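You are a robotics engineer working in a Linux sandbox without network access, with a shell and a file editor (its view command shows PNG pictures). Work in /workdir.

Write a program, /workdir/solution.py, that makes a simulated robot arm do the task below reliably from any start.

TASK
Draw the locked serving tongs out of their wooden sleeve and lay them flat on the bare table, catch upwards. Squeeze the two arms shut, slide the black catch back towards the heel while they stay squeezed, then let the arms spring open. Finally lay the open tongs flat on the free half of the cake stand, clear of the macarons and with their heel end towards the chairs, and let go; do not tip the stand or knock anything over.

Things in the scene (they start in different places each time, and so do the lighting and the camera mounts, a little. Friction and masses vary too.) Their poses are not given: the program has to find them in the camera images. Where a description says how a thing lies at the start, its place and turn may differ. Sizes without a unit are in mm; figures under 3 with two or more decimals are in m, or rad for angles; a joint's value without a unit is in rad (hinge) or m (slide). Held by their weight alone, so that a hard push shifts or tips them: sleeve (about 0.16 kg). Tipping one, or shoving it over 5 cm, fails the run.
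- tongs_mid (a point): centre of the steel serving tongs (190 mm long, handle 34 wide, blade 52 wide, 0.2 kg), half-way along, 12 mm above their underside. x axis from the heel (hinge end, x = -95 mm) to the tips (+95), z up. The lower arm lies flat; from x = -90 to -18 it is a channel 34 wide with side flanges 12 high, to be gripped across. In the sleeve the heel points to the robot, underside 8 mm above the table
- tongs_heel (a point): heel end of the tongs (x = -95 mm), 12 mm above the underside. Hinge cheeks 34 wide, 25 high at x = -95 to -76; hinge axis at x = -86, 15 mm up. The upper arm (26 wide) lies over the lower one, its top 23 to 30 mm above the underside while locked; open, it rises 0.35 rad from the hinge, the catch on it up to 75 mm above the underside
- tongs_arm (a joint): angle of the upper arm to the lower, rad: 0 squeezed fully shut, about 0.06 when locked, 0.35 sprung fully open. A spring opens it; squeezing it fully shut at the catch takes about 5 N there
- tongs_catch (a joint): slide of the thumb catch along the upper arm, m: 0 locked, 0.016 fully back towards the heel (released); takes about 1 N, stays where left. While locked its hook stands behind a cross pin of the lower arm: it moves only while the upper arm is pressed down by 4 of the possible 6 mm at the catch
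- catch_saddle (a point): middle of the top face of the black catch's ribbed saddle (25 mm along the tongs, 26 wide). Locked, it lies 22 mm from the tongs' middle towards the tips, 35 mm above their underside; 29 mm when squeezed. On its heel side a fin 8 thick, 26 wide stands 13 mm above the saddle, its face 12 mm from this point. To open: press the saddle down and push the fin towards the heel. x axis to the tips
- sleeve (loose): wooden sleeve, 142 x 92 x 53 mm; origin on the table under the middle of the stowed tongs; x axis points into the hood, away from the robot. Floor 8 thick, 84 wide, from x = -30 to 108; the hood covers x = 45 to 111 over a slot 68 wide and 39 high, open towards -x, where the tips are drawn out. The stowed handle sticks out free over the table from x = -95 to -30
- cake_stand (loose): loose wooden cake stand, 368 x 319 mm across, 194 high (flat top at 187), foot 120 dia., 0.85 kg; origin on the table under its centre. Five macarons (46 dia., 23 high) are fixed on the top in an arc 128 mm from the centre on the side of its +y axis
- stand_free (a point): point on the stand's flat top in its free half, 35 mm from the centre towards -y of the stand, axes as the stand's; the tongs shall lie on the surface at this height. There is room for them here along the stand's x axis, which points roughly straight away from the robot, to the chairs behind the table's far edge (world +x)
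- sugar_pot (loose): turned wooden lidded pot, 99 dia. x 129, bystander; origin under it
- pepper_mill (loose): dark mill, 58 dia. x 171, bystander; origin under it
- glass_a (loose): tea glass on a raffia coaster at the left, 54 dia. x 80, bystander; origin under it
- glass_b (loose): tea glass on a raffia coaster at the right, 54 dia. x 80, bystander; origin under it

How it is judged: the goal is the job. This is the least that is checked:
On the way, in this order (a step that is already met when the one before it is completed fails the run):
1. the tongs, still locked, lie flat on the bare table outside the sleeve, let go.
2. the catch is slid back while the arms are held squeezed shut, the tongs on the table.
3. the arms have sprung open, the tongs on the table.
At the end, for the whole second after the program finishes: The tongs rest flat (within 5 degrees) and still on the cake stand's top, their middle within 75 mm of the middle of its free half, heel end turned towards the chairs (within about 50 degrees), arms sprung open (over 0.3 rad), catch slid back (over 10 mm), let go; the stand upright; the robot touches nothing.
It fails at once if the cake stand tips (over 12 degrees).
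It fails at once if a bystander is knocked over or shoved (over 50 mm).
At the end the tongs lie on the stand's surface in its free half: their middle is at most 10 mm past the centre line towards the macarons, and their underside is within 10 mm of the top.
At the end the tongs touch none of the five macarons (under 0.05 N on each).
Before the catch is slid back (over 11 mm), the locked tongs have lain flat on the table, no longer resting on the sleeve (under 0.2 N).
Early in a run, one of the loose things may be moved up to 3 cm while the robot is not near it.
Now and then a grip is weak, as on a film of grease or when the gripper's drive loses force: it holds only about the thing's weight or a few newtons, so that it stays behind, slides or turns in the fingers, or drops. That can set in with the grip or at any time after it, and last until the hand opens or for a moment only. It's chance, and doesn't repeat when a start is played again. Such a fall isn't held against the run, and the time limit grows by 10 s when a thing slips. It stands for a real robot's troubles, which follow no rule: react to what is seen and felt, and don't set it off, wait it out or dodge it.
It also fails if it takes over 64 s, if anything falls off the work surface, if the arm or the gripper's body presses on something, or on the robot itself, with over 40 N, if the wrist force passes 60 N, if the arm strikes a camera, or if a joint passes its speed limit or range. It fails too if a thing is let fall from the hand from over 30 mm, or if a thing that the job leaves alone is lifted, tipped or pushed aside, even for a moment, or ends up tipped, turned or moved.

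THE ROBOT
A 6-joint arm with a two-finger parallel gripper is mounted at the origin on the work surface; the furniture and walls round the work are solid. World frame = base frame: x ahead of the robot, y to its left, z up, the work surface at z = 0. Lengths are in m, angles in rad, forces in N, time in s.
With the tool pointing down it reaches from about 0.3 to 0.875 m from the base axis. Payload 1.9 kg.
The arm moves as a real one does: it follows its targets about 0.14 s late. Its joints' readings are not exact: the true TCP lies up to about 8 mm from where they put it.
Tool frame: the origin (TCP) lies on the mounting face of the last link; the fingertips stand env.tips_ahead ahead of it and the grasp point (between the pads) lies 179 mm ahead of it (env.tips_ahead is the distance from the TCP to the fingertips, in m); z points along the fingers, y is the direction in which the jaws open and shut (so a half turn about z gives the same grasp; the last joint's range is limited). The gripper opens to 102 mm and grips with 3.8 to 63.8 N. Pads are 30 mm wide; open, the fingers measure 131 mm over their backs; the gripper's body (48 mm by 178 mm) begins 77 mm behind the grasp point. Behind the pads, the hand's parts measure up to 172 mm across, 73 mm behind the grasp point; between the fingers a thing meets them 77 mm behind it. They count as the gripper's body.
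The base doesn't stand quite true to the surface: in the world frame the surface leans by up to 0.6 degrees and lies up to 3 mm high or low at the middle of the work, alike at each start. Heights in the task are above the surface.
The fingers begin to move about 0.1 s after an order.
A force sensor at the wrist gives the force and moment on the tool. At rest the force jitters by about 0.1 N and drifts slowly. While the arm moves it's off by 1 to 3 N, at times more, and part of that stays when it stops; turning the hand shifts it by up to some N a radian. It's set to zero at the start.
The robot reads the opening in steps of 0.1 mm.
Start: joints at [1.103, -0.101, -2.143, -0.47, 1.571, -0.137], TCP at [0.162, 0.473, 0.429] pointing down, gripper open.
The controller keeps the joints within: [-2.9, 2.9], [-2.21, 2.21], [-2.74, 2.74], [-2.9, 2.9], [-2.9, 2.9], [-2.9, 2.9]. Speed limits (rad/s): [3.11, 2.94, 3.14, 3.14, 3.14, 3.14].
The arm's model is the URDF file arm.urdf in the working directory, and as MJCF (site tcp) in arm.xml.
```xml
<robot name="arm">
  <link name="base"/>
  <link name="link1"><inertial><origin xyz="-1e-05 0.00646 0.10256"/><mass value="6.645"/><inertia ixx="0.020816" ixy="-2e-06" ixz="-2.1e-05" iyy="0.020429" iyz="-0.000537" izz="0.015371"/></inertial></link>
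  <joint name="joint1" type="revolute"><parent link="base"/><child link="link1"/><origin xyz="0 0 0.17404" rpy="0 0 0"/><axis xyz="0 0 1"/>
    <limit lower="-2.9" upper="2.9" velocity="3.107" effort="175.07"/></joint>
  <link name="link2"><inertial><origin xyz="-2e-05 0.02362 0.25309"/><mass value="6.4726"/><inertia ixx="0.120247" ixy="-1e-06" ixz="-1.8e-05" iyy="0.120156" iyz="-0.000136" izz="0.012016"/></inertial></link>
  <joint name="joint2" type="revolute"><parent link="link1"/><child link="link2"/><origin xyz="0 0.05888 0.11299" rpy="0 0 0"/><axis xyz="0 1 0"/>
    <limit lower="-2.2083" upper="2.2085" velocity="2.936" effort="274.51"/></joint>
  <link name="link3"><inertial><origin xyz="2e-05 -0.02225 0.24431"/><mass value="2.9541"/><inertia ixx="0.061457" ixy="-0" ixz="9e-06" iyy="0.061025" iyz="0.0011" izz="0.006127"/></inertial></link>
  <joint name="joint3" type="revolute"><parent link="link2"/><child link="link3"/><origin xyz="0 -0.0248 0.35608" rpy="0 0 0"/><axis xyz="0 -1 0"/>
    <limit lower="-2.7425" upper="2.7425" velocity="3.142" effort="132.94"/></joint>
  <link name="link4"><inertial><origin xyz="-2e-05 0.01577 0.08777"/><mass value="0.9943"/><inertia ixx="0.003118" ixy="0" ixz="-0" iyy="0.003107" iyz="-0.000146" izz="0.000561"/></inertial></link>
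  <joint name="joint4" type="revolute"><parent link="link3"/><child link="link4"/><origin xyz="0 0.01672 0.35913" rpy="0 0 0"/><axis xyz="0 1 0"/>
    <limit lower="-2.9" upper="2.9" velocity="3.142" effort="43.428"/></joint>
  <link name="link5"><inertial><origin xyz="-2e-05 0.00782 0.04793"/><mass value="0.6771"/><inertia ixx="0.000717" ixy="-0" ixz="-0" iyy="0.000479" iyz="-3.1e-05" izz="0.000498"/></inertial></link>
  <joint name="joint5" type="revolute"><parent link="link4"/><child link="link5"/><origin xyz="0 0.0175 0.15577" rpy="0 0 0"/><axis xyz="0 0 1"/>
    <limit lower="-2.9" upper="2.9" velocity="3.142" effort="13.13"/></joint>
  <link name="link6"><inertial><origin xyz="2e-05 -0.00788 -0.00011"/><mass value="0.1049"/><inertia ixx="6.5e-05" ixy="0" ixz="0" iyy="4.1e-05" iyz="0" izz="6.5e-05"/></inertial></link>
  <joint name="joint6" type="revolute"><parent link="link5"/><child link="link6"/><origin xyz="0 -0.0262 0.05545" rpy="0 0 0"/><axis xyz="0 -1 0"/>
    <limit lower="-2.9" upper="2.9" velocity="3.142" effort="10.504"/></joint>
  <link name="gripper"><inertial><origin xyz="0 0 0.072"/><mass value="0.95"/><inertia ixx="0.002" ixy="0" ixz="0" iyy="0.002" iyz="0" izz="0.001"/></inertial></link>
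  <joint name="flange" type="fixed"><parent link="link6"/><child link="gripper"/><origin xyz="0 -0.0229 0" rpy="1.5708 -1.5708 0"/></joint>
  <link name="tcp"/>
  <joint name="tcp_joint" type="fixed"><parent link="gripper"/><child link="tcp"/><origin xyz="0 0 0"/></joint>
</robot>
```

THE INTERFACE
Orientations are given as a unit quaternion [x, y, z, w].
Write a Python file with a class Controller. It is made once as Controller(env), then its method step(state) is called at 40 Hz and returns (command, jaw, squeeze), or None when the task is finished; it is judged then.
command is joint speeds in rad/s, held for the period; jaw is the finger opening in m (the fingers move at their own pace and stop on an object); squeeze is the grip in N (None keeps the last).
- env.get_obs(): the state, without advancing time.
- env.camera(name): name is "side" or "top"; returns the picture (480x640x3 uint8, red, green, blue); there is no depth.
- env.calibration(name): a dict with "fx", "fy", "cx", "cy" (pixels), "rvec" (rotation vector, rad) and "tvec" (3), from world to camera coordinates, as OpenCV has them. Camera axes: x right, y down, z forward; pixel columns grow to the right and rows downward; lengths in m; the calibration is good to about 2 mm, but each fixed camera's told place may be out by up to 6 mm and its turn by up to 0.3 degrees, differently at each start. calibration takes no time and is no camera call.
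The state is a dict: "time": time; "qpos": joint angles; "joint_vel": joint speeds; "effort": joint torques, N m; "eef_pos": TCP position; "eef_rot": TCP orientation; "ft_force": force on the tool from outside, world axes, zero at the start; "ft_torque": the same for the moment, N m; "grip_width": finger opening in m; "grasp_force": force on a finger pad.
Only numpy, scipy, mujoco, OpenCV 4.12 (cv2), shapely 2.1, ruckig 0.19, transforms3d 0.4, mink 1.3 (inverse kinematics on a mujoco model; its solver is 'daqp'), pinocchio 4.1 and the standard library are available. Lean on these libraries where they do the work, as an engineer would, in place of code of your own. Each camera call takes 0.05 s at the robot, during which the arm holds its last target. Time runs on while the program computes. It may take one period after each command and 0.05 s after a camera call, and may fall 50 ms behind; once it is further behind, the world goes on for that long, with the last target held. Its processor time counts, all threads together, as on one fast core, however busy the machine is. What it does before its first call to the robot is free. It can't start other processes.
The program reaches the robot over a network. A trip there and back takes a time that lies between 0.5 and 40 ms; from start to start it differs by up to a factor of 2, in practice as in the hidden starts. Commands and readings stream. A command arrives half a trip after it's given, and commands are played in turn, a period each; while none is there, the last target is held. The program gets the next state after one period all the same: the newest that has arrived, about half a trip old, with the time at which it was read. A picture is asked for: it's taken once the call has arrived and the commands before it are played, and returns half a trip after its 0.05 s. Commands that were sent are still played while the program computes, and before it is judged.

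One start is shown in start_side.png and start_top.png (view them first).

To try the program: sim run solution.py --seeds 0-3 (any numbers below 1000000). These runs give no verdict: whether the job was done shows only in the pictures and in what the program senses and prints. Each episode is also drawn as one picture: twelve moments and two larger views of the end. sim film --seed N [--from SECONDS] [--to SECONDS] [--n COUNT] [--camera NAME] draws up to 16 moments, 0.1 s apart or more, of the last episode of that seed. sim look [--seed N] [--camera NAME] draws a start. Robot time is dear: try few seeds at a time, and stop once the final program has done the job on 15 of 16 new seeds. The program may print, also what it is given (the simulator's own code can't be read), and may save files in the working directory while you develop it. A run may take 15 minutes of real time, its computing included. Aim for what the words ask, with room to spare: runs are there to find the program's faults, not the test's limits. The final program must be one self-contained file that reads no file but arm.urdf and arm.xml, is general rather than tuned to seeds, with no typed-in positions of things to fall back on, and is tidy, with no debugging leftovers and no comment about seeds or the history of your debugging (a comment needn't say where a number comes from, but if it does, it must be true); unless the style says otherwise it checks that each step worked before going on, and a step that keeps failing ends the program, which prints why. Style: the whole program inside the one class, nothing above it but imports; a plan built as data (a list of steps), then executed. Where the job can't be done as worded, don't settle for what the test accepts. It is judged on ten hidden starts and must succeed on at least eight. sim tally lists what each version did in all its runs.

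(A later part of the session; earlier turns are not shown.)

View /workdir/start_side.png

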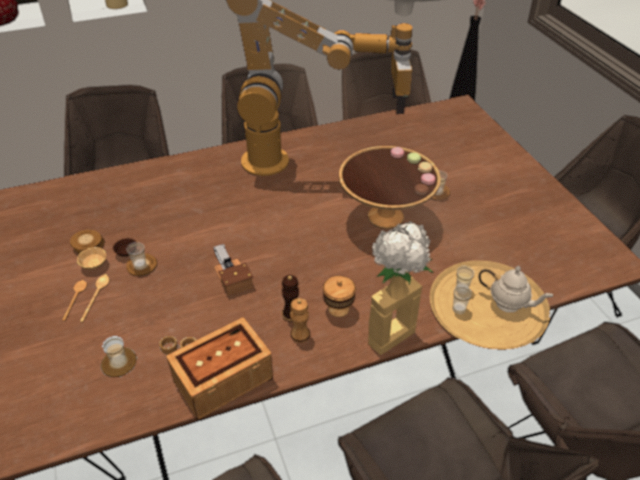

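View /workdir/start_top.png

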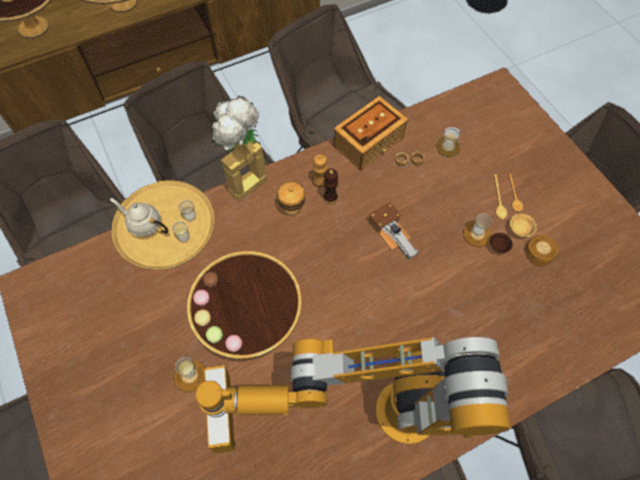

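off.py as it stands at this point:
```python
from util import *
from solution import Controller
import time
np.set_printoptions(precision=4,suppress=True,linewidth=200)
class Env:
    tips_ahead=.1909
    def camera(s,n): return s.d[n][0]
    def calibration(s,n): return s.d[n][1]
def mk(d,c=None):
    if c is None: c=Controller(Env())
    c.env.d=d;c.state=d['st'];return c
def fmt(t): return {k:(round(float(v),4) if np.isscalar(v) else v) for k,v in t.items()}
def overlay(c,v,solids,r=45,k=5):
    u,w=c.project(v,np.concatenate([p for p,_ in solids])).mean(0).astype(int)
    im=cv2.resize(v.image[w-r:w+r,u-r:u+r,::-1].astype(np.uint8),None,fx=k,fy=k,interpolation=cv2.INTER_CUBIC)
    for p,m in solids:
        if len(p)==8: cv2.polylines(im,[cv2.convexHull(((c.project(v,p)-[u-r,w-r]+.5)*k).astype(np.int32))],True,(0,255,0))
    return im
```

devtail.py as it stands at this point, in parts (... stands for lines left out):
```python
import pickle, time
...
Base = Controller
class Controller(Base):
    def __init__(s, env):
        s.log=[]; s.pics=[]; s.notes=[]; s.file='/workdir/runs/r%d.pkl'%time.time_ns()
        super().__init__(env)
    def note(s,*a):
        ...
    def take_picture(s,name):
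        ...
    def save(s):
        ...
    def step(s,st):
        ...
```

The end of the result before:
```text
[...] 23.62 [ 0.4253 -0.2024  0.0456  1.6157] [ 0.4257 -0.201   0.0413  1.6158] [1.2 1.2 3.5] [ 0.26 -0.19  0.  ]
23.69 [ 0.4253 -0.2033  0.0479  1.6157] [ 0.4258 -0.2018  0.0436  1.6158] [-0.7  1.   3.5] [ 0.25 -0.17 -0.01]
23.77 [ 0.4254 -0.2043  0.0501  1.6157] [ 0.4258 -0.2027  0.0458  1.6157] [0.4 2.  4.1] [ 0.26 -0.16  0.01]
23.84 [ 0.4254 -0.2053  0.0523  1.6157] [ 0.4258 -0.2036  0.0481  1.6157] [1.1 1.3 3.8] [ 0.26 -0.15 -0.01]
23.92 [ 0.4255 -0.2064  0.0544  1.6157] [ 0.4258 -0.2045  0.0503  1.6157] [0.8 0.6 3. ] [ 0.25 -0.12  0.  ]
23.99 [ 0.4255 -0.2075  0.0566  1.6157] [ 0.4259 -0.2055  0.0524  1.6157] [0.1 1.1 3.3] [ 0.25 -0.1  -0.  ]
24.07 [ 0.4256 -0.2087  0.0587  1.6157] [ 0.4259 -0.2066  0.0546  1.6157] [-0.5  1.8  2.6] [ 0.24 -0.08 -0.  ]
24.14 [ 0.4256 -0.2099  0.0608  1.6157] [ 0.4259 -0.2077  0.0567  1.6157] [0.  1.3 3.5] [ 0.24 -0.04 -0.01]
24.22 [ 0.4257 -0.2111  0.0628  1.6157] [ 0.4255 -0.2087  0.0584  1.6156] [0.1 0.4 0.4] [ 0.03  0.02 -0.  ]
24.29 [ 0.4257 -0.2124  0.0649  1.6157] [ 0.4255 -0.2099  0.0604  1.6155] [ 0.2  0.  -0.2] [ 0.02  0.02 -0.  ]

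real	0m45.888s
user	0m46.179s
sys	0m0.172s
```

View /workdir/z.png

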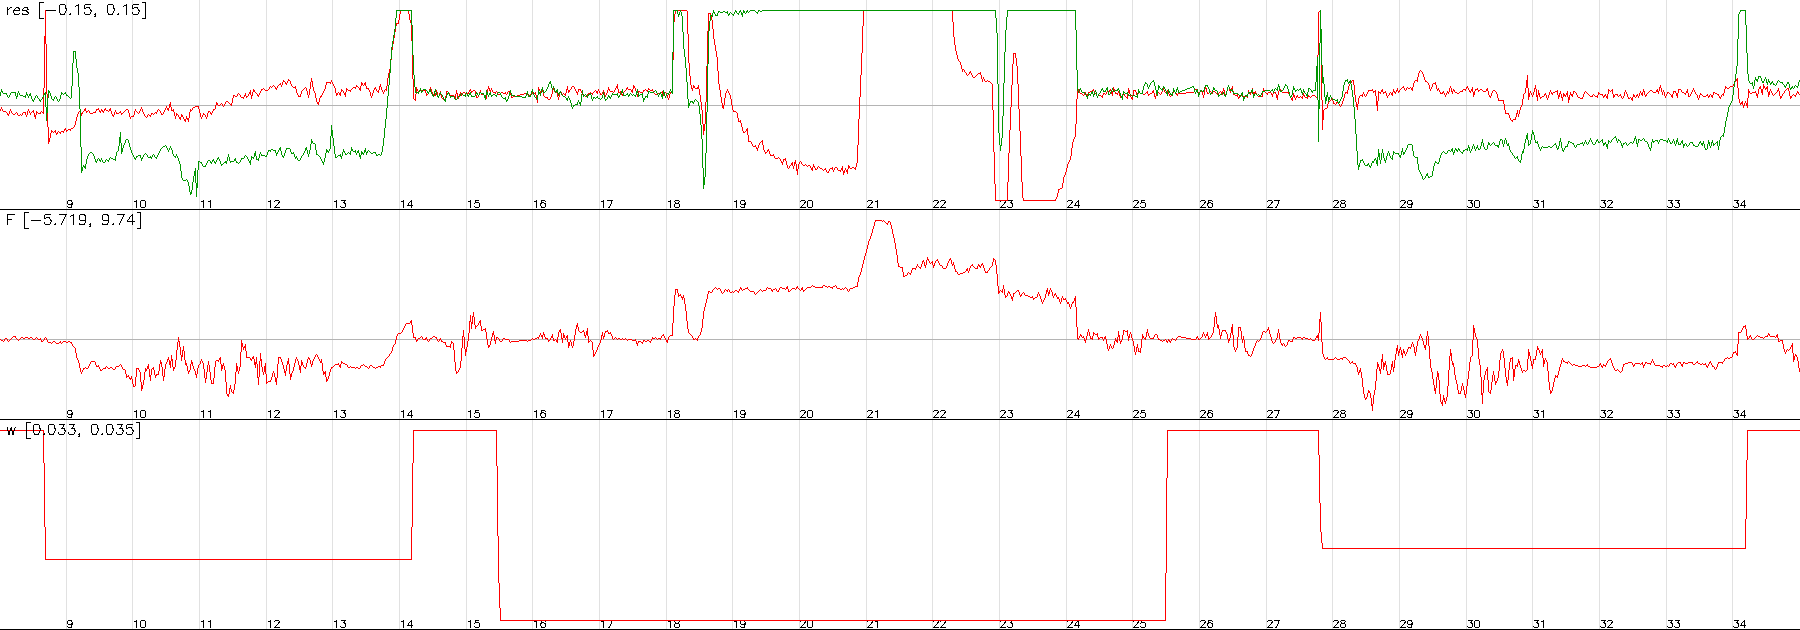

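```bash
cd /workdir; cat > solution.py <<'E'
import collections
import itertools
import types

import cv2
import mink
import mujoco
import numpy as np
import ruckig
from scipy.optimize import least_squares
from scipy.spatial.transform import Rotation


class Controller:
    """Draws the tongs from their sleeve, unlocks them on the table and lays them on the cake stand.

    The hand always points down; its pose is (x, y, z of the fingertips, yaw). Places are kept in the
    frame of the arm's own readings: the cameras are registered on the hand and the table's height is
    felt. The tongs' pose is that of the middle of their underside. Actions are generators that yield
    once per control period.
    """

    class Fault(Exception):
        """An action did not work; the message says why."""

    Step = collections.namedtuple("Step", "name before actions after")

    DT = 0.025
    LAG = 0.17                  # from an order to the reading that shows it
    ATTEMPTS = 4
    WRIST_RANGE = 2.75          # share of the last joint's range that is planned for
    ARM_OFFSET = 0.068          # of the arm's plane from the base axis
    HAND_INERTIA = 0.13         # wrist moment per sideways acceleration, with the tongs in the hand
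    BLUR = {"top": 0.9, "side": 1.0}
    GOOD_FIT = 0.8

    # Shapes are boxes (x0, x1, y0, y1, z0, z1) in mm. A material is a channel of the rendered picture.
    LIT, SHADED, DARK, WOOD, BACKGROUND = np.r_[255 * np.eye(4), np.zeros((1, 4))].tolist()
    LOWER_ARM = [(30, 86, -26, 26, 0, 7), (86, 95, -17, 17, 0, 7), (-18, 30, -17, 17, 0, 6),
                 (-90, -18, -17, 17, 0, 12), (-93, -76, -17, 17, 0, 24)]
    UPPER_ARM = [(-90, 26, -13, 13, 17, 23), (26, 92, -22, 22, 19, 21)]
    CATCH = [(10, 35, -13, 13, 23, 29), (2, 10, -13, 13, 23, 42)]
    SLEEVE_FLOOR = (-30, 108, -42, 42, 0, 8)
    SLEEVE_HOOD = [(45, 111, -46, 46, 47, 53), (108, 111, -46, 46, 0, 53),
                   (45, 111, 34, 46, 0, 53), (45, 111, -46, -34, 0, 53)]
    HAND = [((-24, 24, -89, 89, 0, 102), WOOD), ((-24, 24, -89, 89, 0, 0), SHADED),
            ((-22, 22, -84, 84, 0, 0), LIT), ((-33, 33, -36, 36, -12, 0), DARK)]

    HALF_LENGTH, HANDLE_WIDTH = 0.095, 0.034
    HINGE = np.array([-0.086, 0.0, 0.015])
    SADDLE_EDGE = np.array([0.0345, 0.0, 0.029])    # the saddle's tip-side edge, arms shut and locked
    LOCKED, OPEN, CATCH_TRAVEL = 0.06, 0.35, 0.016
    FLOOR_EDGE, FLOOR_HEIGHT, HOOD_MIDDLE = -0.030, 0.008, 0.078
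    STAND_TOP, STAND_RIM, STAND_RADIUS, MACARON_ARC = 0.187, 0.194, 0.166, 0.128

    GRIP_X = -0.048             # where along the tongs they are gripped
    TIP_GAP = 0.0025            # fingertips above the tongs' underside in the grip
    JAW_OPEN, FIRM, SOFT = 0.076, 55.0, 5.0
    PRESS = 9.0                 # on the saddle; the arms shut at about 5 N
    DRAW = 0.11                 # takes the tips well clear of the hood
    LOOK_HEIGHT, FLY_HEIGHT = 0.115, 0.3

    def __init__(self, env):
        cv2.setNumThreads(1)
        self.env = env
        model = mujoco.MjModel.from_xml_path("arm.xml")
        self.solver, self.measured = mink.Configuration(model), mink.Configuration(model)
        self.tcp_task = mink.FrameTask("tcp", "site", 1.0, 1.0)
        self.camera_shift = {name: np.zeros(3) for name in self.BLUR}
        self.state = self.joints = self.pose = None
        self.rate = np.zeros(4)
        self.tcp_speed, self.moments = np.zeros(3), collections.deque(maxlen=4)
        self.jaw, self.squeeze = self.JAW_OPEN, self.FIRM
        self.views = self.tongs = self.sleeve = self.stand = self.room = self.target = self.hold = None
        self.table_z, self.table_felt_at = 0.0, None
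        self.unloaded = 0.0
        self.plan = [
            self.Step("find the tongs and the stand", "unseen", [self.survey, self.look_closely], "stowed"),
            self.Step("draw the tongs out and lay them on the table", "stowed",
                      [self.grip_for_table, self.draw_out, self.carry_to_table, self.set_down], "locked"),
            self.Step("unlock the tongs", "locked",
                      [self.squeeze_arms, self.slide_catch, self.let_spring_open], "open"),
            self.Step("lay the tongs on the stand", "open",
                      [self.grip_for_stand, self.carry_to_stand, self.set_down], "served"),
        ]
        self.program = self.execute()

    # ------------------------------------------------------------------ running the plan

    def step(self, state):
        self.sense(state)
        if self.joints is None:
            self.joints, self.pose = state["qpos"].copy(), self.fingertips()
        before = self.pose.copy()
        if next(self.program, "finished") == "finished":
            return None
        self.rate = (self.pose - before) / self.DT
        speeds = (self.solve_joints() - self.joints) / self.DT
        speeds /= max(1.0, np.abs(speeds).max() / 2.6)
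        self.joints = self.joints + speeds * self.DT
        return speeds, self.jaw, self.squeeze

    def execute(self):
        """Runs the step that fits what is seen, until the tongs are served or a step keeps failing."""
        situation, failures = self.plan[0].before, collections.Counter()
        while situation != self.plan[-1].after:
            step = next(step for step in self.plan if step.before == situation)
            trouble = None
            try:
                for action in step.actions:
                    yield from action()
            except self.Fault as fault:
                trouble = str(fault)
                print(f"{self.state['time']:.1f} s, {step.name}: {trouble}")
                yield from self.put_back()
            try:
                situation = yield from self.inspect()
            except self.Fault as fault:
                print(f"Giving up, could not {step.name}: {fault}")
                return
            print(f"{self.state['time']:.1f} s, {step.name}: the tongs are {situation}")
            if situation != step.after:
                failures[step.name] += 1
                if failures[step.name] == self.ATTEMPTS:
                    print(f"Giving up, could not {step.name}: {trouble or 'the tongs are ' + situation}")
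                    return

    def inspect(self):
        """Lifts the hand clear, finds the tongs and names their situation."""
        if self.sleeve is None:
            return "unseen"
        if self.views is None:
            yield from self.look_from(self.at_height(max(self.pose[2], self.tongs["z"] + self.LOOK_HEIGHT)))
            seen = self.find_tongs()
            if seen is None:
                yield from self.look_from(self.out_of_the_way())
                seen = self.find_tongs()
            if seen is None:
                raise self.Fault("the tongs are not to be seen lying flat, catch upwards")
            self.tongs = seen
            yield
        if self.tongs["arm"] == self.LOCKED:
            return "stowed" if self.near_sleeve(self.tongs) else "locked"
        if self.on_stand(self.tongs):
            return "served" if self.well_placed(self.tongs) else "open"
        return "open"

    # ------------------------------------------------------------------ actions

    def survey(self):
        """Takes a first look from the start pose."""
        views = [self.take_picture("top")]
        self.tongs, self.stand = self.find_stowed(views), self.find_stand(views[0]) or self.stand
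        if self.room is None:
            self.room = self.free_room(views[0])
        yield
        if self.tongs is None or self.stand is None:
            raise self.Fault("the tongs or the stand are not to be seen")

    def look_closely(self):
        """Hovers beside the tongs, where both cameras see them and the hand, and measures one by the other."""
        beside = self.point_on(self.tongs, -0.05, self.LOOK_HEIGHT) + [0, -0.07, 0]
        yield from self.look_from(np.r_[beside, 0.0])
        for view in self.views:
            self.register(view)
        tongs = self.find_stowed(self.views)
        if tongs is None:
            raise self.Fault("the tongs are not to be seen from close by")
        self.tongs = self.sleeve = self.fit_tongs(self.views, tongs, ("x", "y", "z", "yaw"), stowed=True)
        self.table_z = self.tongs["z"] - self.FLOOR_HEIGHT
        yield

    def grip_for_table(self):
        yield from self.grip(self.table_place())

    def grip_for_stand(self):
        yield from self.grip(self.stand_place())

    def grip(self, place):
        """Grips the channel so that the wrist can also reach the place, lifts a little and feels the weight."""
        yaw, self.target = self.plan_turn(place)
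        self.require_room(self.point_on(self.tongs, self.GRIP_X, 0), yaw)
        self.jaw, self.squeeze = self.JAW_OPEN, self.FIRM
        if self.table_felt_at is None or np.linalg.norm(self.table_felt_at - self.point_on(self.tongs, 0, 0)) > 0.1:
            yield from self.feel_table(yaw)
            yield from self.move((self.at_height(self.grip_pose(self.tongs, yaw)[2]), 0.05),
                                 (self.grip_pose(self.tongs, yaw), 0.08), overlap=0.1)
        else:
            yield from self.travel(self.grip_pose(self.tongs, yaw, 0.012))
            yield from self.move((self.grip_pose(self.tongs, yaw), 0.025))
        self.views = None
        self.jaw = self.HANDLE_WIDTH + 0.016
        yield from self.wait(0.25)
        self.unloaded = yield from self.resting_force()
        empty = self.lever_moment()
        for self.jaw in np.linspace(self.jaw, self.HANDLE_WIDTH - 0.004, 12):
            yield
        self.jaw = 0.0
        yield from self.wait(0.3)
        self.hold = types.SimpleNamespace(start=self.pose.copy(), usual=None, load=None,
                                          sign=np.sign(np.cos(yaw - self.tongs["yaw"])))
        if abs(self.state["grip_width"] - self.HANDLE_WIDTH) > 0.003:
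            raise self.Fault(f"the fingers closed to {self.state['grip_width'] * 1000:.0f} mm, not on the handle")
        lift = 0.004 if self.near_sleeve(self.tongs) else 0.008
        yield from self.move((self.at_height(self.pose[2] + lift), 0.04))
        yield from self.wait(0.25)
        weight = self.unloaded - (yield from self.resting_force())
        load = self.hold.sign * (self.lever_moment() - empty)
        if weight < 0.9 or (load < 0.035 and self.tongs["pitch"] == 0):
            raise self.Fault("the tongs did not come up with the hand")
        self.hold.usual, self.hold.load = self.lever_moment(), max(load, 0.08)

    def draw_out(self):
        """Pulls the tongs back along their own axis until the tips are clear of the hood."""
        remaining = self.DRAW + self.relative(self.tongs, self.sleeve)[0]
        if remaining > 0:
            yield from self.move((self.pose - np.r_[remaining * self.heading(self.tongs["yaw"]), 0], 0.15))

    def carry_to_table(self):
        over = self.grip_pose(self.target, self.target["hand_yaw"], 0.016)
        yield from self.move((self.at_height(over[2]), 0.1), (over, 0.25), overlap=0.2, turn_speed=1.5)

    def carry_to_stand(self):
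        over = self.grip_pose(self.target, self.target["hand_yaw"], 0.025)
        yield from self.move((self.at_height(over[2]), 0.35), (over, 0.4), overlap=0.3, turn_speed=1.5)

    def set_down(self):
        """Lowers the tongs on their place until it bears them, and lets go."""
        yield from self.move((self.grip_pose(self.target, self.pose[3], 0.011), 0.04))
        self.hold.usual = None
        self.tongs = self.target
        if not (yield from self.lower_and_release(self.target["z"] - 0.012)):
            raise self.Fault("felt nothing under the tongs")

    def squeeze_arms(self):
        """Presses the saddle down with the shut fingertips until the arms meet."""
        yaw, _ = self.plan_turn(self.stand_place())
        tongs, self.views = self.tongs, None
        saddle = self.point_on(tongs, *self.saddle_edge(tongs["arm"], tongs["catch"]) - [0.003, 0])
        self.require_room(saddle, yaw)
        self.jaw, self.squeeze = 0.0, self.FIRM
        yield from self.travel(np.r_[saddle + [0, 0, 0.016], yaw])
        yield from self.wait(0.2)
        self.unloaded = yield from self.resting_force()
        if not (yield from self.move((self.at_height(saddle[2] - 0.008), 0.018), until=lambda: self.pushed() > 2.2)):
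            raise self.Fault("missed the saddle")
        met = self.fingertips()[2]
        if met > saddle[2] + 0.007:
            raise self.Fault("landed on the fin")
        yield from self.move((self.at_height(met - 0.005), 0.015))
        if not (yield from self.touch(met - 0.012, self.PRESS - 1.5, 0.003)):
            raise self.Fault("the arms did not shut")
        self.table_z = self.fingertips()[2] - self.SADDLE_EDGE[2]
        self.table_felt_at = self.point_on(tongs, 0, 0)
        self.tongs = self.settle(tongs)

    def slide_catch(self):
        """Takes the catch to its stop with the pressure kept on; the stroke also covers the gap to the fin."""
        stroke = (self.CATCH_TRAVEL + 0.008) * self.heading(self.tongs["yaw"])
        ramp = np.sin(np.linspace(0, np.pi, 64)) ** 0.5
        for share in np.r_[np.zeros(6), ramp / ramp.sum(), np.zeros(8)]:
            give = np.clip(2.5e-4 * (self.pushed() - self.PRESS), -0.0015, 0.003)
            self.pose = self.pose + np.r_[-share * stroke[:2], give * self.DT, 0]
            yield
        if self.pushed() < 3:
            raise self.Fault("slid off the saddle")

    def let_spring_open(self):
        """Rises along the saddle's own arc, so that the fingertips do not rub the catch forwards again."""
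        start, shut = self.pose, self.saddle_edge(0.0, self.CATCH_TRAVEL)
        for angle in (self.OPEN + 0.1) * (1 - np.cos(np.linspace(0, np.pi, 64))) / 2:
            back, up = self.saddle_edge(angle, self.CATCH_TRAVEL) - shut
            self.pose = start + np.r_[1.1 * back * self.heading(self.tongs["yaw"])[:2], up, 0]
            yield
        x, y, _ = self.point_on(self.tongs, -0.007, 0)
        self.tongs = dict(self.tongs, x=x, y=y)
        yield from self.move((self.at_height(self.tongs["z"] + self.LOOK_HEIGHT), 0.3),
                             (self.grip_pose(self.tongs, self.pose[3], self.LOOK_HEIGHT), 0.3), overlap=0.3)

    def feel_table(self, yaw):
        """Touches the surface beside the heel with the open fingers, and refits the tongs at the felt height."""
        level = self.STAND_TOP * self.on_stand(self.tongs)
        beside = self.point_on(self.tongs, -0.065, 0)
        yield from self.travel(np.r_[beside[:2], self.table_z + level + 0.016, yaw])
        yield from self.move((self.at_height(self.table_z + level + 0.007), 0.025))
        yield from self.wait(0.15)
        self.unloaded = yield from self.resting_force()
        if not (yield from self.touch(self.table_z + level - 0.016, 1.8, 0.004)):
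            raise self.Fault("felt no surface beside the tongs")
        self.table_z, self.table_felt_at = self.fingertips()[2] - level, self.point_on(self.tongs, 0, 0)
        self.pose = self.at_height(self.pose[2] + 0.001)
        yield from self.wait(0.1)
        stowed = self.tongs is self.sleeve
        self.tongs = self.fit_tongs(self.views, self.settle(self.tongs), stowed=stowed)
        if stowed:
            self.sleeve = self.tongs
        yield

    def lower_and_release(self, lowest):
        """Goes down, easing the grip at the first touch so that the tongs turn flat; True if they were borne."""
        yield from self.wait(0.2)
        self.unloaded = yield from self.resting_force()

        def borne():
            if self.pushed() > 1.0:
                self.squeeze = self.SOFT
            return self.pushed() > 3.0

        touched = yield from self.move((self.at_height(lowest), 0.007), until=borne)
        self.pose = self.at_height(self.pose[2] + 0.007 * self.LAG)
        self.hold, self.jaw = None, self.JAW_OPEN
        yield from self.wait(0.4)
        return touched

    def put_back(self):
        """After a fault: stops, and lays down whatever is still in the fingers."""
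        hold, self.views = self.hold, None
        if hold is not None:
            hold.usual = None
        for rate in np.outer(np.linspace(0.9, 0, 10), self.rate):
            self.pose = self.pose + rate * self.DT
            yield
        if hold is None:
            return
        ends = self.pose[:2] + hold.sign * np.outer([-0.05, 0.145], self.heading(self.pose[3])[:2])
        over_stand = (np.linalg.norm(ends - self.stand["centre"], axis=1).max() < self.STAND_RADIUS - 0.02
                      and self.pose[2] > self.table_z + self.STAND_TOP - 0.01)
        surface = self.table_z + self.STAND_TOP * over_stand
        if self.holding() and self.pose[2] > surface + 0.035:
            yield from self.swing_flat(hold)
        if self.holding():
            self.squeeze = self.SOFT
            yield from self.move((self.at_height(min(self.pose[2], surface + 0.012)), 0.03))
            yield from self.lower_and_release(surface + self.TIP_GAP - 0.006 * over_stand)
        x, y, _ = self.pose[:3] - hold.sign * self.GRIP_X * self.heading(self.pose[3])
        self.tongs = self.settle(dict(self.tongs, x=x, y=y, z=surface, yaw=self.pose[3] + np.pi * (hold.sign < 0)))
        self.hold, self.jaw = None, self.JAW_OPEN
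        yield from self.wait(0.3)

    def swing_flat(self, hold):
        """Takes tongs that hang from the fingers back to where they lay, stands them on their tips and
        swings them flat."""
        height = min(self.pose[2], self.tongs["z"] + 0.175)
        yield from self.move((np.r_[hold.start[:2], self.pose[2], hold.start[3]], 0.35),
                             (np.r_[hold.start[:2], height, hold.start[3]], 0.2), turn_speed=1.5)
        yield from self.wait(0.3)
        if not self.holding():
            return
        tongs = self.find_hanging()
        yield
        ahead = self.heading(tongs["yaw"])
        tips = self.tongs_turn(tongs) @ [self.HALF_LENGTH, 0, 0] + [tongs["x"], tongs["y"], tongs["z"]]
        reach, drop = (tips - self.pose[:3]) @ ahead, self.pose[2] - tips[2]
        length, slope = np.hypot(reach, drop), np.arctan2(drop, reach)
        foot = self.point_on(self.tongs, self.HALF_LENGTH, 0) if tips[2] > self.tongs["z"] + 0.015 else tips

        def hand_at(angle):
            return np.r_[foot[:2] - length * np.cos(angle) * ahead[:2],
                         self.tongs["z"] + length * np.sin(angle), self.pose[3]]

        yield from self.move((hand_at(slope) + [0, 0, 0.008, 0], 0.2))
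        self.squeeze = self.SOFT
        end = min(slope, 0.1)
        for share in (1 - np.cos(np.linspace(0, np.pi, 30 + int(35 * max(slope, 0))))) / 2:
            self.pose = hand_at(slope + share * (end - slope)) + [0, 0, 0.008 * max(0.0, 1 - 30 * share), 0]
            yield

    # ------------------------------------------------------------------ planning

    def table_place(self):
        """The nearest bare place where the tongs can lie across the side camera's view, with room for the hand."""
        places = self.work_grid(0.01)
        yaw = np.pi / 2
        drawn = self.point_on(self.sleeve, -self.DRAW, 0)[:2]
        hood = self.point_on(self.sleeve, self.HOOD_MIDDLE, 0)[:2]

        def distance(points, other):
            return np.linalg.norm(points - other, axis=-1)

        lacks = [0.16 - self.room, 0.39 - distance(places, 0), distance(places, 0) - 0.6,
                 0.36 - distance(places, self.stand["centre"])]
        for along, sleeve_x in itertools.product((-0.08, 0.0, 0.08), (0.0, self.HOOD_MIDDLE)):
            lacks.append(0.12 - distance(places + along * self.heading(yaw)[:2], self.point_on(self.sleeve, sleeve_x, 0)[:2]))
        for share in np.linspace(0.2, 0.8, 4):
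            blade = drawn + share * (places - drawn) + 0.08 * self.heading((1 - share) * self.sleeve["yaw"] + share * yaw)[:2]
            lacks.append(0.1 - distance(blade, hood))
        cost = distance(places, drawn) + 20 * np.clip(lacks, 0, None).sum(0)
        x, y = places.reshape(-1, 2)[cost.argmin()]
        return dict(self.tongs, x=x, y=y, z=self.table_z, yaw=yaw, pitch=0.0)

    def stand_place(self):
        x, y = self.stand["centre"] + 0.04 * self.heading(self.stand["yaw"] - np.pi / 2)[:2]
        return dict(self.tongs, x=x, y=y, z=self.table_z + self.STAND_TOP, pitch=0.0,
                    yaw=np.pi + np.clip(self.stand["yaw"], -0.4, 0.4))

    def plan_turn(self, place):
        """The hand's yaw at the tongs, and the place with the hand's yaw there, both within the wrist's range."""
        def in_range(tongs, yaw):
            x, y, _ = self.point_on(tongs, self.GRIP_X, 0)
            base = np.arctan2(y, x) - np.arcsin(self.ARM_OFFSET / np.hypot(x, y))
            return np.clip(yaw, base - self.WRIST_RANGE, base + self.WRIST_RANGE)

        options = []
        turn = self.wrap(place["yaw"] - self.tongs["yaw"])
        for first, way in itertools.product(self.wrap(self.tongs["yaw"]) + np.pi * np.arange(-2, 3),
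                                            turn + 2 * np.pi * np.arange(-1, 2)):
            if in_range(self.tongs, first) == first:
                last = in_range(place, first + way)
                short = last - first - way
                options.append((30 * abs(short) + abs(way) + 0.3 * abs(first - self.pose[3]), first,
                                dict(place, yaw=place["yaw"] + short, hand_yaw=last)))
        return min(options, key=lambda option: option[0])[1:]

    def require_room(self, point, yaw):
        """Refuses to reach where the arm cannot, or where the hand or the wrist would meet the stand's plate."""
        if not 0.28 < np.hypot(*point[:2]) < 0.85:
            raise self.Fault("the tongs are out of reach")
        body = point[:2] + np.outer(np.linspace(-0.08, 0.08, 5), self.heading(yaw + np.pi / 2)[:2])
        wrist = np.outer(np.linspace(0.6, 1, 5), point[:2])
        gap = np.linalg.norm(np.r_[body, wrist] - self.stand["centre"], axis=1).min() - self.STAND_RADIUS
        if gap < 0.04 and not self.on_stand(self.tongs):
            raise self.Fault("the tongs lie too near the stand for the hand")

    def out_of_the_way(self):
        """A pose on the side away from the stand, from which the arm hides little of the work."""
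        away = -np.sign(self.stand["centre"][1])
        bearing = np.arctan2(self.pose[1], self.pose[0])
        return np.r_[0.42 * self.heading(away * 0.9)[:2], self.table_z + self.FLY_HEIGHT, self.pose[3] + away * 0.9 - bearing]

    # ------------------------------------------------------------------ geometry

    @staticmethod
    def wrap(angle):
        return (angle + np.pi) % (2 * np.pi) - np.pi

    @staticmethod
    def heading(yaw):
        return np.array([np.cos(yaw), np.sin(yaw), 0.0])

    @staticmethod
    def circle(count):
        angles = np.linspace(0, 2 * np.pi, count, endpoint=False)
        return np.stack([np.cos(angles), np.sin(angles)], -1)

    @staticmethod
    def corners(box):
        return np.array(list(itertools.product(box[:2], box[2:4], box[4:]))) / 1000

    @staticmethod
    def work_grid(step):
        return np.stack(np.meshgrid(np.arange(0.15, 0.9, step), np.arange(-0.6, 0.6, step), indexing="ij"), -1)

    @staticmethod
    def tongs_turn(tongs):
        return Rotation.from_euler("ZY", [tongs["yaw"], tongs["pitch"]]).as_matrix()

    def point_on(self, tongs, x, z):
        """The point x along the tongs and z above their underside."""
        return self.tongs_turn(tongs) @ [x, 0, z] + [tongs["x"], tongs["y"], tongs["z"]]

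    def relative(self, tongs, other, along=0.0):
        """A point of the tongs' axis in the frame of another pose."""
        return (self.point_on(tongs, along, 0) - self.point_on(other, 0, 0)) @ self.tongs_turn(other)

    def grip_pose(self, tongs, yaw, above=0.0):
        return np.r_[self.point_on(tongs, self.GRIP_X, 0) + [0, 0, self.TIP_GAP + above], yaw]

    def saddle_edge(self, arm, catch):
        """Where the saddle's edge is along and above the tongs."""
        point = Rotation.from_euler("Y", -arm).apply(self.SADDLE_EDGE - [catch, 0, 0] - self.HINGE) + self.HINGE
        return point[[0, 2]]

    def near_sleeve(self, tongs, margin=0.04):
        points = np.array([self.relative(tongs, self.sleeve, along) for along in np.linspace(-1, 1, 7) * self.HALF_LENGTH])
        return bool(((np.abs(points[:, 0] - 0.04) < 0.07 + margin) & (np.abs(points[:, 1]) < 0.046 + margin)).any())

    def on_stand(self, tongs):
        return tongs["z"] > self.table_z + self.STAND_TOP / 2

    def settle(self, tongs):
        """Gives the tongs the height and pitch at which they rest: on the stand, the sleeve's floor or the table."""
        tongs = dict(tongs, pitch=0.0, z=self.table_z + self.STAND_TOP * self.on_stand(tongs))
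        if self.on_stand(tongs) or not self.near_sleeve(tongs, 0.0):
            return tongs
        edge = self.FLOOR_EDGE - self.relative(tongs, self.sleeve)[0]
        if edge < -0.01:
            return dict(tongs, z=self.table_z + self.FLOOR_HEIGHT)
        slope = self.FLOOR_HEIGHT / (self.HALF_LENGTH + edge)
        return dict(tongs, pitch=-slope, z=self.table_z + slope * self.HALF_LENGTH)

    def well_placed(self, tongs):
        """Inside the rim, on the free half, clear of the macarons and heel towards the chairs."""
        turn = Rotation.from_euler("Z", self.stand["yaw"]).as_matrix()[:2, :2]
        heel, middle, tips = [(self.point_on(tongs, along * self.HALF_LENGTH, 0)[:2] - self.stand["centre"]) @ turn
                              for along in (-1, 0, 1)]
        return (np.linalg.norm(middle - [0, -0.035]) < 0.055 and middle[1] < -0.005 and max(heel[1], tips[1]) < 0.015
                and max(np.linalg.norm(heel), np.linalg.norm(tips)) < self.STAND_RADIUS - 0.02
                and abs(self.wrap(tongs["yaw"] - np.pi)) < 0.7)

    # ------------------------------------------------------------------ moving and feeling

    def sense(self, state):
        """Keeps the newest state, and the wrist moment in the hand's frame less what acceleration causes."""
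        elapsed = self.DT if self.state is None else max(state["time"] - self.state["time"], self.DT)
        self.state = state
        self.measured.update(state["qpos"])
        turn = self.hand_turn()
        speed = turn @ (self.measured.get_frame_jacobian("tcp", "site") @ state["joint_vel"])[:3]
        inertial = self.HAND_INERTIA * np.cross([0, 0, 1], speed - self.tcp_speed) / elapsed
        self.tcp_speed = speed
        self.moments.append((state["ft_torque"] - inertial) @ turn)

    def solve_joints(self):
        turn = Rotation.from_euler("ZX", [self.pose[3], np.pi]).as_matrix()
        self.tcp_task.set_target(mink.SE3.from_rotation_and_translation(
            mink.SO3.from_matrix(turn), self.pose[:3] + [0, 0, self.env.tips_ahead]))
        self.solver.update(self.joints)
        for _ in range(2):
            self.solver.integrate_inplace(mink.solve_ik(self.solver, [self.tcp_task], 1.0, "daqp", 1e-6, limits=[]), 1.0)
        return self.solver.q

    def hand_turn(self):
        return Rotation.from_quat(self.state["eef_rot"]).as_matrix()

    def fingertips(self):
        turn = self.hand_turn()
        return np.r_[self.state["eef_pos"] + turn[:, 2] * self.env.tips_ahead, np.arctan2(turn[1, 0], turn[0, 0])]

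    def at_height(self, z):
        return np.r_[self.pose[:2], z, self.pose[3]]

    def pushed(self):
        return self.state["ft_force"][2] - self.unloaded

    def lever_moment(self):
        """The moment about the jaws' axis that a weight ahead of the hand causes."""
        return -np.mean(self.moments, axis=0)[1]

    def holding(self):
        return self.state["grip_width"] > 0.015

    def watch_grip(self):
        """Raises a fault when carried tongs drop out of the fingers or turn in them."""
        hold = self.hold
        if hold is None or hold.usual is None:
            return
        if abs(self.state["grip_width"] - self.HANDLE_WIDTH) > 0.003:
            raise self.Fault("the tongs slipped from the fingers")
        if self.state["grasp_force"] < 0.2 * self.FIRM:
            raise self.Fault("the grip has gone weak")
        change = self.lever_moment() - hold.usual
        if hold.sign * change < -0.55 * hold.load and self.pose[2] > self.table_z + 0.03:
            raise self.Fault("the tongs turned in the fingers")
        hold.usual += 0.03 * change

    def wait(self, seconds):
        for _ in range(round(seconds / self.DT)):
            yield

    def resting_force(self):
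        samples = []
        for _ in self.wait(0.125):
            yield
            samples.append(self.state["ft_force"][2])
        return np.mean(samples)

    def move(self, *legs, overlap=0.25, turn_speed=2.2, until=None):
        """Follows straight legs (goal, speed), each begun shortly before the last ends; True if `until` stopped it."""
        start = reached = self.pose
        timed, begin, end = [], 0.0, 0.0
        for goal, speed in legs:
            leg, path = ruckig.InputParameter(4), ruckig.Trajectory(4)
            leg.target_position, reached = goal - reached, goal
            leg.max_velocity = [speed] * 3 + [turn_speed]
            leg.max_acceleration, leg.max_jerk = [1.2] * 3 + [5.0], [7.0] * 3 + [30.0]
            leg.synchronization = ruckig.Synchronization.Phase
            ruckig.Ruckig(4).calculate(leg, path)
            begin = max(begin, end - min(overlap, path.duration / 2))
            end = begin + path.duration
            timed.append((begin, path))
        for now in np.arange(self.DT, end + self.DT, self.DT):
            self.pose = start + sum(np.array(path.at_time(np.clip(now - begin, 0, path.duration))[0]) for begin, path in timed)
            yield
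            self.watch_grip()
            if until is not None and until():
                return True
            if self.pushed() > 30:
                raise self.Fault("ran into something")
        return False

    def travel(self, goal):
        """Goes up, across and down, over the stand if the way passes near it."""
        way = np.linspace(self.pose[:2], goal[:2], 20)
        height = max(self.pose[2], goal[2] + 0.04)
        if np.linalg.norm(goal[:2] - self.pose[:2]) > 0.15:
            height = max(height, self.table_z + 0.2)
            if np.linalg.norm(way - self.stand["centre"], axis=1).min() < self.STAND_RADIUS + 0.13:
                height = max(height, self.table_z + self.FLY_HEIGHT)
        yield from self.move((self.at_height(height), 0.4), (np.r_[goal[:2], height, goal[3]], 0.6), (goal, 0.3))

    def touch(self, lowest, force, speed):
        """Creeps down until the force is felt, and takes back what the lagging arm would still travel."""
        touched = yield from self.move((self.at_height(lowest), speed), until=lambda: self.pushed() > force)
        self.pose = self.at_height(self.pose[2] + speed * self.LAG)
        return touched

    def look_from(self, pose):
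        if np.allclose(pose[:2], self.pose[:2]):
            yield from self.move((pose, 0.3))
        else:
            yield from self.travel(pose)
        yield from self.wait(0.45)
        self.views = [self.take_picture(name) for name in self.BLUR]
        self.stand = self.find_stand(self.views[0]) or self.stand

    # ------------------------------------------------------------------ pictures

    def take_picture(self, name):
        """A picture with its camera model, two measures of greyness against the brown wood, and robot masks."""
        image = self.env.camera(name).astype(np.float32)
        lens = self.env.calibration(name)
        view = types.SimpleNamespace(
            name=name, image=image, turn=cv2.Rodrigues(np.asarray(lens["rvec"], float))[0],
            origin=np.asarray(lens["tvec"], float), focal=np.array([lens["fx"], lens["fy"]]),
            centre=np.array([lens["cx"], lens["cy"]]))
        view.eye = -view.turn.T @ view.origin
        view.wood = np.median(self.sample(view, image, self.work_grid(0.03), 0.0).reshape(-1, 3), axis=0)
        red, blue, ratio = image[..., 0], image[..., 2], view.wood[2] / view.wood[0]
        excess = (blue - ratio * red) / (1 - ratio)
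        view.grey = excess / ((red + blue) / 2 + 10)    # about 0 on wood and 1 on steel or black, in sun or shade
        view.shine = excess / 500                       # tells bright steel from the black catch
        view.before_hand, view.robot = self.robot_masks(view)
        return view

    def project(self, view, points):
        local = (points + self.camera_shift[view.name]) @ view.turn.T + view.origin
        return local[..., :2] / local[..., 2:] * view.focal + view.centre

    def sample(self, view, layer, points, z):
        """A layer's values at a grid of points on a level plane."""
        pixels = self.project(view, np.dstack([points, np.full(points.shape[:2], z)]))
        return cv2.remap(layer, pixels.astype(np.float32), None, cv2.INTER_LINEAR)

    @staticmethod
    def fill_hull(canvas, pixels, value):
        cv2.fillConvexPoly(canvas, cv2.convexHull(np.round(pixels * 16).astype(np.int32)), value, shift=4)

    def robot_masks(self, view):
        """The pixels covered by the links in front of the hand, and by the whole robot."""
        joints, axes = self.measured.data.xanchor, self.measured.data.xaxis
        tcp, turn, across = self.state["eef_pos"], self.hand_turn(), axes[1]
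        cylinders = [(np.zeros(3), joints[0] + [0, 0, 0.1], 0.085),
                     (joints[1] - 0.14 * across, joints[1] + 0.075 * across, 0.08),
                     (joints[1] + 0.02 * across, joints[2] + 0.05 * across, 0.065),
                     (joints[2] - 0.055 * across, joints[2] + 0.115 * across, 0.07),
                     (joints[2], joints[3], 0.05),
                     (joints[3] - 0.12 * across, joints[3] + 0.06 * across, 0.055),
                     (joints[3] + 0.0175 * across, joints[4] + 0.06 * axes[4], 0.038),
                     (tcp - 0.005 * turn[:, 2], tcp - 0.085 * turn[:, 2], 0.036)]
        before_hand, robot = np.zeros((2, *view.grey.shape), np.uint8)
        for a, b, radius in cylinders:
            ring = radius * self.circle(12) @ np.linalg.svd((b - a)[None])[2][1:]
            outline = self.project(view, np.r_[a + ring, b + ring])
            self.fill_hull(robot, outline, 1)
            if np.linalg.norm((a + b) / 2 - view.eye) < np.linalg.norm(tcp - view.eye) + 0.1:
                self.fill_hull(before_hand, outline, 1)
        finger = self.state["grip_width"] / 2 * 1000
        for box in ((-28, 28, -93, 93, -4, 110), (-18, 18, finger - 4, finger + 20, 100, 194),
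                    (-18, 18, -finger - 20, -finger + 4, 100, 194)):
            self.fill_hull(robot, self.project(view, self.corners(box) @ turn.T + tcp), 1)
        return before_hand > 0, robot > 0

    def render(self, view, window, solids):
        """The share of each pixel in the window that each material covers; later solids hide earlier ones."""
        fine = 4
        left, top, width, height = window
        canvas = np.zeros((height * fine, width * fine, 4), np.uint8)
        for points, material in solids:
            self.fill_hull(canvas, (self.project(view, points) - [left - 0.5, top - 0.5]) * fine - 0.5, material)
        cover = cv2.resize(canvas, (width, height), interpolation=cv2.INTER_AREA).astype(np.float32) / 255
        return cv2.GaussianBlur(cover, (0, 0), self.BLUR[view.name])

    def match(self, views, masks, outline, solids_at, start, steps, rounds=10):
        """Fits a model's parameters to the unmasked pixels round its outline, whatever the materials' shades.

        Returns the parameters and the share of the pictures' contrast that the model explains.
        """
        patches = []
        for view, mask in zip(views, masks):
            near = np.zeros(mask.shape, np.uint8)
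            for points, _ in outline:
                self.fill_hull(near, self.project(view, points), 1)
            near = cv2.dilate(near, cv2.getStructuringElement(cv2.MORPH_ELLIPSE, (15, 15)))
            near[mask] = 0
            if near.sum() > 250:
                window = left, top, width, height = cv2.boundingRect(near)
                seen = np.stack([np.clip(view.grey[near > 0], -0.15, 1.0), view.shine[near > 0]], -1)
                patches.append((view, window, near[top:top + height, left:left + width] > 0, seen))
        if sum((seen[:, 0] > 0.5).sum() for *_, seen in patches) < 60:
            return start, 0.0

        def misfit(x):
            solids, errors = solids_at(start + x * steps), []
            for view, window, used, seen in patches:
                cover = np.c_[self.render(view, window, solids)[used], np.ones(len(seen))]
                shades = np.linalg.solve(cover.T @ cover + 1e-2 * np.eye(5), cover.T @ seen)
                errors.append((cover @ shades - seen).ravel())
            return np.concatenate(errors)

        def slopes(x):
            return np.stack([misfit(x + d) - misfit(x - d) for d in np.eye(len(x)) / 2], -1)

        fit = least_squares(misfit, np.zeros(len(start)), slopes, loss="soft_l1", f_scale=0.15,
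                            max_nfev=rounds, ftol=3e-3, xtol=1e-2, x_scale=4.0)
        contrast = sum(((seen - seen.mean(0)) ** 2).sum() for *_, seen in patches)
        return start + fit.x * steps, 1 - (fit.fun ** 2).sum() / contrast

    def register(self, view):
        """Shifts a camera so that it shows the hand's white top where the joints' readings put it."""
        tcp, turn = self.state["eef_pos"], self.hand_turn()
        across = np.linalg.svd((tcp - view.eye)[None])[2][1:]

        def solids_at(x):
            return [(self.corners(box) @ turn.T + tcp + x @ across, material) for box, material in self.HAND]

        for _ in range(2):
            outside = np.ones(view.grey.shape, np.uint8)
            self.fill_hull(outside, self.project(view, self.corners((-45, 45, -110, 110, -8, 15)) @ turn.T + tcp), 0)
            shift, score = self.match([view], [view.before_hand | (outside > 0)], solids_at(np.zeros(2)), solids_at,
                                      np.zeros(2), np.full(2, 0.002))
            if score > 0.5:
                self.camera_shift[view.name] = self.camera_shift[view.name] + shift @ across
            view.before_hand, view.robot = self.robot_masks(view)
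        return score

    # ------------------------------------------------------------------ finding things

    def tongs_solids(self, tongs):
        turn, lift = self.tongs_turn(tongs), Rotation.from_euler("Y", -tongs["arm"]).as_matrix()
        origin = np.array([tongs["x"], tongs["y"], tongs["z"]])

        def lower(box):
            return self.corners(box) @ turn.T + origin

        def upper(box, slide=0.0):
            return ((self.corners(box) - [slide, 0, 0] - self.HINGE) @ lift.T + self.HINGE) @ turn.T + origin

        solids = []
        for points in [*map(lower, self.LOWER_ARM), *map(upper, self.UPPER_ARM)]:
            solids += [(points, self.SHADED), (points[1::2], self.LIT)]
        return solids + [(upper(box, tongs["catch"]), self.DARK) for box in self.CATCH]

    def with_sleeve(self, solids, sleeve):
        turn, origin = self.tongs_turn(sleeve), self.point_on(sleeve, 0, -self.FLOOR_HEIGHT)
        floor, *hood = [self.corners(box) @ turn.T + origin for box in (self.SLEEVE_FLOOR, *self.SLEEVE_HOOD)]
        return [(floor, self.WOOD), *solids, *[(points, self.BACKGROUND) for points in hood]]

    def fit_tongs(self, views, guess, free=("x", "y", "yaw"), stowed=False, rounds=10):
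        """Refines a guess; `stowed` moves the sleeve with the tongs, otherwise it stays where it was seen."""
        at_sleeve = not stowed and self.near_sleeve(guess) and not self.on_stand(guess)

        def solids_at(x):
            tongs = {**guess, **dict(zip(free, x))}
            solids = self.tongs_solids(tongs)
            return self.with_sleeve(solids, tongs if stowed else self.sleeve) if stowed or at_sleeve else solids

        masks = [view.robot.astype(np.uint8) for view in views]
        if self.stand is not None and not self.on_stand(guess):
            rim = np.c_[self.stand["centre"] + (self.STAND_RADIUS + 0.012) * self.circle(24),
                        np.full(24, self.table_z + self.STAND_RIM)]
            for view, mask in zip(views, masks):
                self.fill_hull(mask, self.project(view, rim), 1)
        steps = np.array([0.03 if key in ("yaw", "pitch", "arm") else 0.002 for key in free])
        x, score = self.match(views, [mask > 0 for mask in masks], self.tongs_solids(guess), solids_at,
                              np.array([guess[key] for key in free]), steps, rounds)
        return {**guess, **dict(zip(free, x)), "score": score}

    def grey_blobs(self, view, z):
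        """The middle and long direction of each grey patch that is about as large as the tongs."""
        step = 0.005
        grid = self.work_grid(step)
        grey = self.sample(view, np.where(view.robot, np.float32(0), view.grey), grid, z)
        count, labels, stats, _ = cv2.connectedComponentsWithStats((cv2.GaussianBlur(grey, (0, 0), 1) > 0.4).astype(np.uint8))
        for label in range(1, count):
            if 0.003 < stats[label, cv2.CC_STAT_AREA] * step ** 2 < 0.025:
                points = grid[labels == label]
                spread, axes = np.linalg.eigh(np.cov(points.T))
                if spread[1] > 0.028 ** 2 and spread[0] < 0.04 ** 2:
                    yield points.mean(0), np.arctan2(axes[1, 1], axes[0, 1])

    def best_fit(self, fits):
        return max((fit for fit in fits if fit["score"] > self.GOOD_FIT), key=lambda fit: fit["score"], default=None)

    def find_stowed(self, views):
        """The tongs in their sleeve, heel towards the robot."""
        fits = []
        for view in views:
            for middle, yaw in self.grey_blobs(view, self.table_z + 0.025):
                yaw = self.wrap(yaw + np.pi * (self.heading(yaw)[:2] @ middle < 0))
                x, y = middle + 0.025 * self.heading(yaw)[:2]
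                guess = dict(x=x, y=y, z=self.table_z + self.FLOOR_HEIGHT, yaw=yaw, pitch=0.0, arm=self.LOCKED, catch=0.0)
                fits.append(self.fit_tongs([view], guess, stowed=True))
            if self.best_fit(fits):
                return self.best_fit(fits)
        return None

    def find_tongs(self):
        """The tongs lying flat, locked or open: where they are expected or, failing that, anywhere."""
        shapes = [dict(arm=self.OPEN, catch=self.CATCH_TRAVEL)]
        if self.tongs["arm"] == self.LOCKED:
            shapes = [dict(arm=self.LOCKED, catch=0.0)] + shapes * (not self.near_sleeve(self.tongs))

        def refine(guesses):
            fits = [self.fit_tongs(self.views, self.settle({**self.tongs, **guess, **shape}), rounds=6)
                    for guess in guesses for shape in shapes]
            best = max(fits, key=lambda fit: fit["score"], default=None)
            return best and self.best_fit([self.fit_tongs(self.views, self.settle(best))])

        found = refine([{}])
        if found is not None and found["score"] > 0.86:
            return found
        guesses = []
        for view, level in itertools.product(self.views, (0.0, self.STAND_TOP)):
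            for (x, y), yaw in self.grey_blobs(view, self.table_z + level + 0.02):
                if not level or np.linalg.norm([x, y] - self.stand["centre"]) < self.STAND_RADIUS - 0.04:
                    guesses += [dict(x=x, y=y, z=self.table_z + level, yaw=yaw + half) for half in (0, np.pi)]
        if self.tongs["arm"] == self.LOCKED:
            for drawn in np.arange(0, self.DRAW, 0.025):
                x, y, z = self.point_on(self.sleeve, -drawn, 0)
                guesses.append(dict(x=x, y=y, z=z, yaw=self.sleeve["yaw"]))
        return self.best_fit([fit for fit in (found, refine(guesses)) if fit])

    def find_hanging(self):
        """The tongs in the fingers, turned by any angle about the jaws' axis."""
        views, fits = [self.take_picture("side")], []
        for pitch in np.arange(0, 1.9, 0.25):
            guess = dict(self.tongs, x=self.pose[0], y=self.pose[1], z=self.pose[2] + 0.005, pitch=pitch)
            x, y, z = self.point_on(guess, -self.GRIP_X, -0.007)
            fits.append(self.fit_tongs(views, dict(guess, x=x, y=y, z=z), ("y", "z", "pitch"), rounds=6))
        return max(fits, key=lambda fit: fit["score"])

    def find_stand(self, view):
        """The stand's centre from its light rim round the dark plate, and its turn from the macarons."""
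        step, half, border = 0.005, 35, 20
        grid, green = self.work_grid(step), view.image[..., 1]
        plan = np.log(self.sample(view, green, grid, self.table_z + self.STAND_RIM) + 10)
        plan = cv2.copyMakeBorder(plan, *[border] * 4, cv2.BORDER_REPLICATE)
        radius = np.hypot(*np.mgrid[-half:half + 1, -half:half + 1]) * step
        rim, plate = [np.abs(radius - self.STAND_RADIUS + inwards) < step for inwards in (0, 0.015)]
        response = cv2.matchTemplate(plan, np.float32(rim / rim.sum() - plate / plate.sum()), cv2.TM_CCORR)
        centre = grid[0, 0] + (np.array(np.unravel_index(response.argmax(), response.shape)) + half - border) * step
        circle = self.circle(180)
        arc = centre + (self.MACARON_ARC + np.array([-0.006, 0, 0.006]))[:, None, None] * circle
        height = self.table_z + self.STAND_TOP + 0.015
        if response.max() < 0.55 or self.sample(view, np.float32(view.robot), arc, height).mean() > 0.03:
            return None
        ring = self.sample(view, green, arc, height).mean(0)
        x, y = np.clip(ring / np.percentile(ring, 30) - 1.25, 0, 0.4) @ circle
        return dict(centre=centre, yaw=self.wrap(np.arctan2(y, x) - np.pi / 2))

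    def free_room(self, view):
        """For each place on the work grid, the distance to the nearest thing other than the sleeve or the robot."""
        step = 0.01
        grid = self.work_grid(step)
        colour = self.sample(view, cv2.blur(view.image, (3, 3)), grid, self.table_z) / view.wood
        light = colour.mean(-1)
        bare = (np.ptp(colour, axis=-1) < 0.22 * light) & (light > 0.4) & (light < 1.3)
        bare |= self.sample(view, cv2.dilate(np.float32(view.robot), np.ones((15, 15))), grid, self.table_z) > 0
        if self.tongs is not None:
            bare |= np.linalg.norm(grid - self.point_on(self.tongs, 0.02, 0)[:2], axis=-1) < 0.14
        bare = cv2.morphologyEx(bare.astype(np.uint8), cv2.MORPH_CLOSE, np.ones((2, 2)))
        return cv2.distanceTransform(bare, cv2.DIST_L2, 5) * step
E
cat > devtail.py <<'E'


import pickle, time
np.set_printoptions(precision=4, suppress=True, linewidth=200)
Base = Controller
def _f(t): return t if not isinstance(t,dict) else ' '.join('%s=%s'%(k,round(float(v),4) if np.isscalar(v) else v) for k,v in t.items())
class Controller(Base):
    def __init__(s, env):
        s.log=[]; s.pics=[]; s.notes=[]; s.file='/workdir/runs/r%d.pkl'%time.time_ns(); s.worst=0
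        super().__init__(env)
    def note(s,*a):
        a=' '.join(str(_f(x)) for x in a); s.notes.append((s.state['time'],a)); print('   %.2f'%s.state['time'],a)
    def take_picture(s,name):
        shift={k:v.copy() for k,v in s.camera_shift.items()}
        v=super().take_picture(name)
        s.pics.append({'name':name,name:(v.image.astype(np.uint8),s.env.calibration(name)),'st':s.state,'shift':shift,'tongs':s.tongs,'table_z':s.table_z,'sleeve':s.sleeve,'stand':s.stand,'pose':s.pose})
        return v
    def register(s,v):
        r=super().register(v); s.note('reg',v.name,round(r,2),s.camera_shift[v.name]); return r
    def find_tongs(s):
        r=super().find_tongs(); s.note('found',r,'| off',None if r is None else np.r_[s.relative(r,s.tongs)[:2],s.wrap(r['yaw']-s.tongs['yaw'])]); return r
    def find_hanging(s):
        r=super().find_hanging(); s.note('hanging',r); return r
    def feel_table(s,yaw):
        z=s.table_z; yield from super().feel_table(yaw); s.note('table %.4f (stereo %.4f)'%(s.table_z,z),s.tongs)
    def squeeze_arms(s):
        z=s.table_z; yield from super().squeeze_arms(); s.note('shut: table %.4f (was %.4f)'%(s.table_z,z))
    def grip(s,p):
        yield from super().grip(p); s.note('load %.3f'%s.hold.load,'stand',s.stand)
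    def lower_and_release(s,l):
        r=yield from super().lower_and_release(l); s.note('down',r,'%.4f'%(s.fingertips()[2]-s.tongs['z']),'worst turn %.2f'%s.worst); s.worst=0; return r
    def watch_grip(s):
        h=s.hold
        if h is not None and h.usual is not None:
            c=h.sign*(s.lever_moment()-h.usual)/h.load; s.worst=min(s.worst,c); s.dbg=[c,0]
        super().watch_grip()
    def save(s):
        pickle.dump((s.log,s.pics,s.notes),open(s.file,'wb')); print(s.file)
    def step(s,st):
        s.dbg=None
        try: r=super().step(st)
        except Exception:
            s.save(); raise
        s.log.append(dict(st,p=s.pose.copy(),tip=s.fingertips(),jaw=s.jaw,extra=s.dbg))
        if r is None or (st['time']>63 and not hasattr(s,'saved')): s.saved=1; s.save()
        return r
E
cat > t7.py <<'E'
from off import *
T=[]
for d in load():
    c=Controller(Env());c.env.d=d;c.sense(d['st']);c.pose=c.fingertips();list(c.survey());c.sleeve=c.tongs;p=c.table_place()
    y,t=c.plan_turn(p);print(fmt(c.tongs),'->',np.array([p['x'],p['y'],y,t['hand_yaw']]),end=' ')
    r=rect(*d['top'],0,.15,.9,-.6,.6,.0025);px=lambda q:(int((.6-q[1])/.0025),int((.9-q[0])/.0025))
    for q in c.work_grid(.01)[c.room==0]: cv2.circle(r,px(q),1,(255,0,0),-1)
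    cv2.arrowedLine(r,px(c.point_on(p,-.095,0)),px(c.point_on(p,.095,0)),(0,255,0),3);T.append(r)
    c.tongs=p;y,t=c.plan_turn(c.stand_place());print(np.array([y,t['hand_yaw'],t['yaw']]));c.require_room(c.point_on(p,.03,0),y)
cv2.imwrite('z.png',cv2.vconcat([cv2.hconcat(T[i:i+3]) for i in range(0,12,3)]))
E
python t7.py
```

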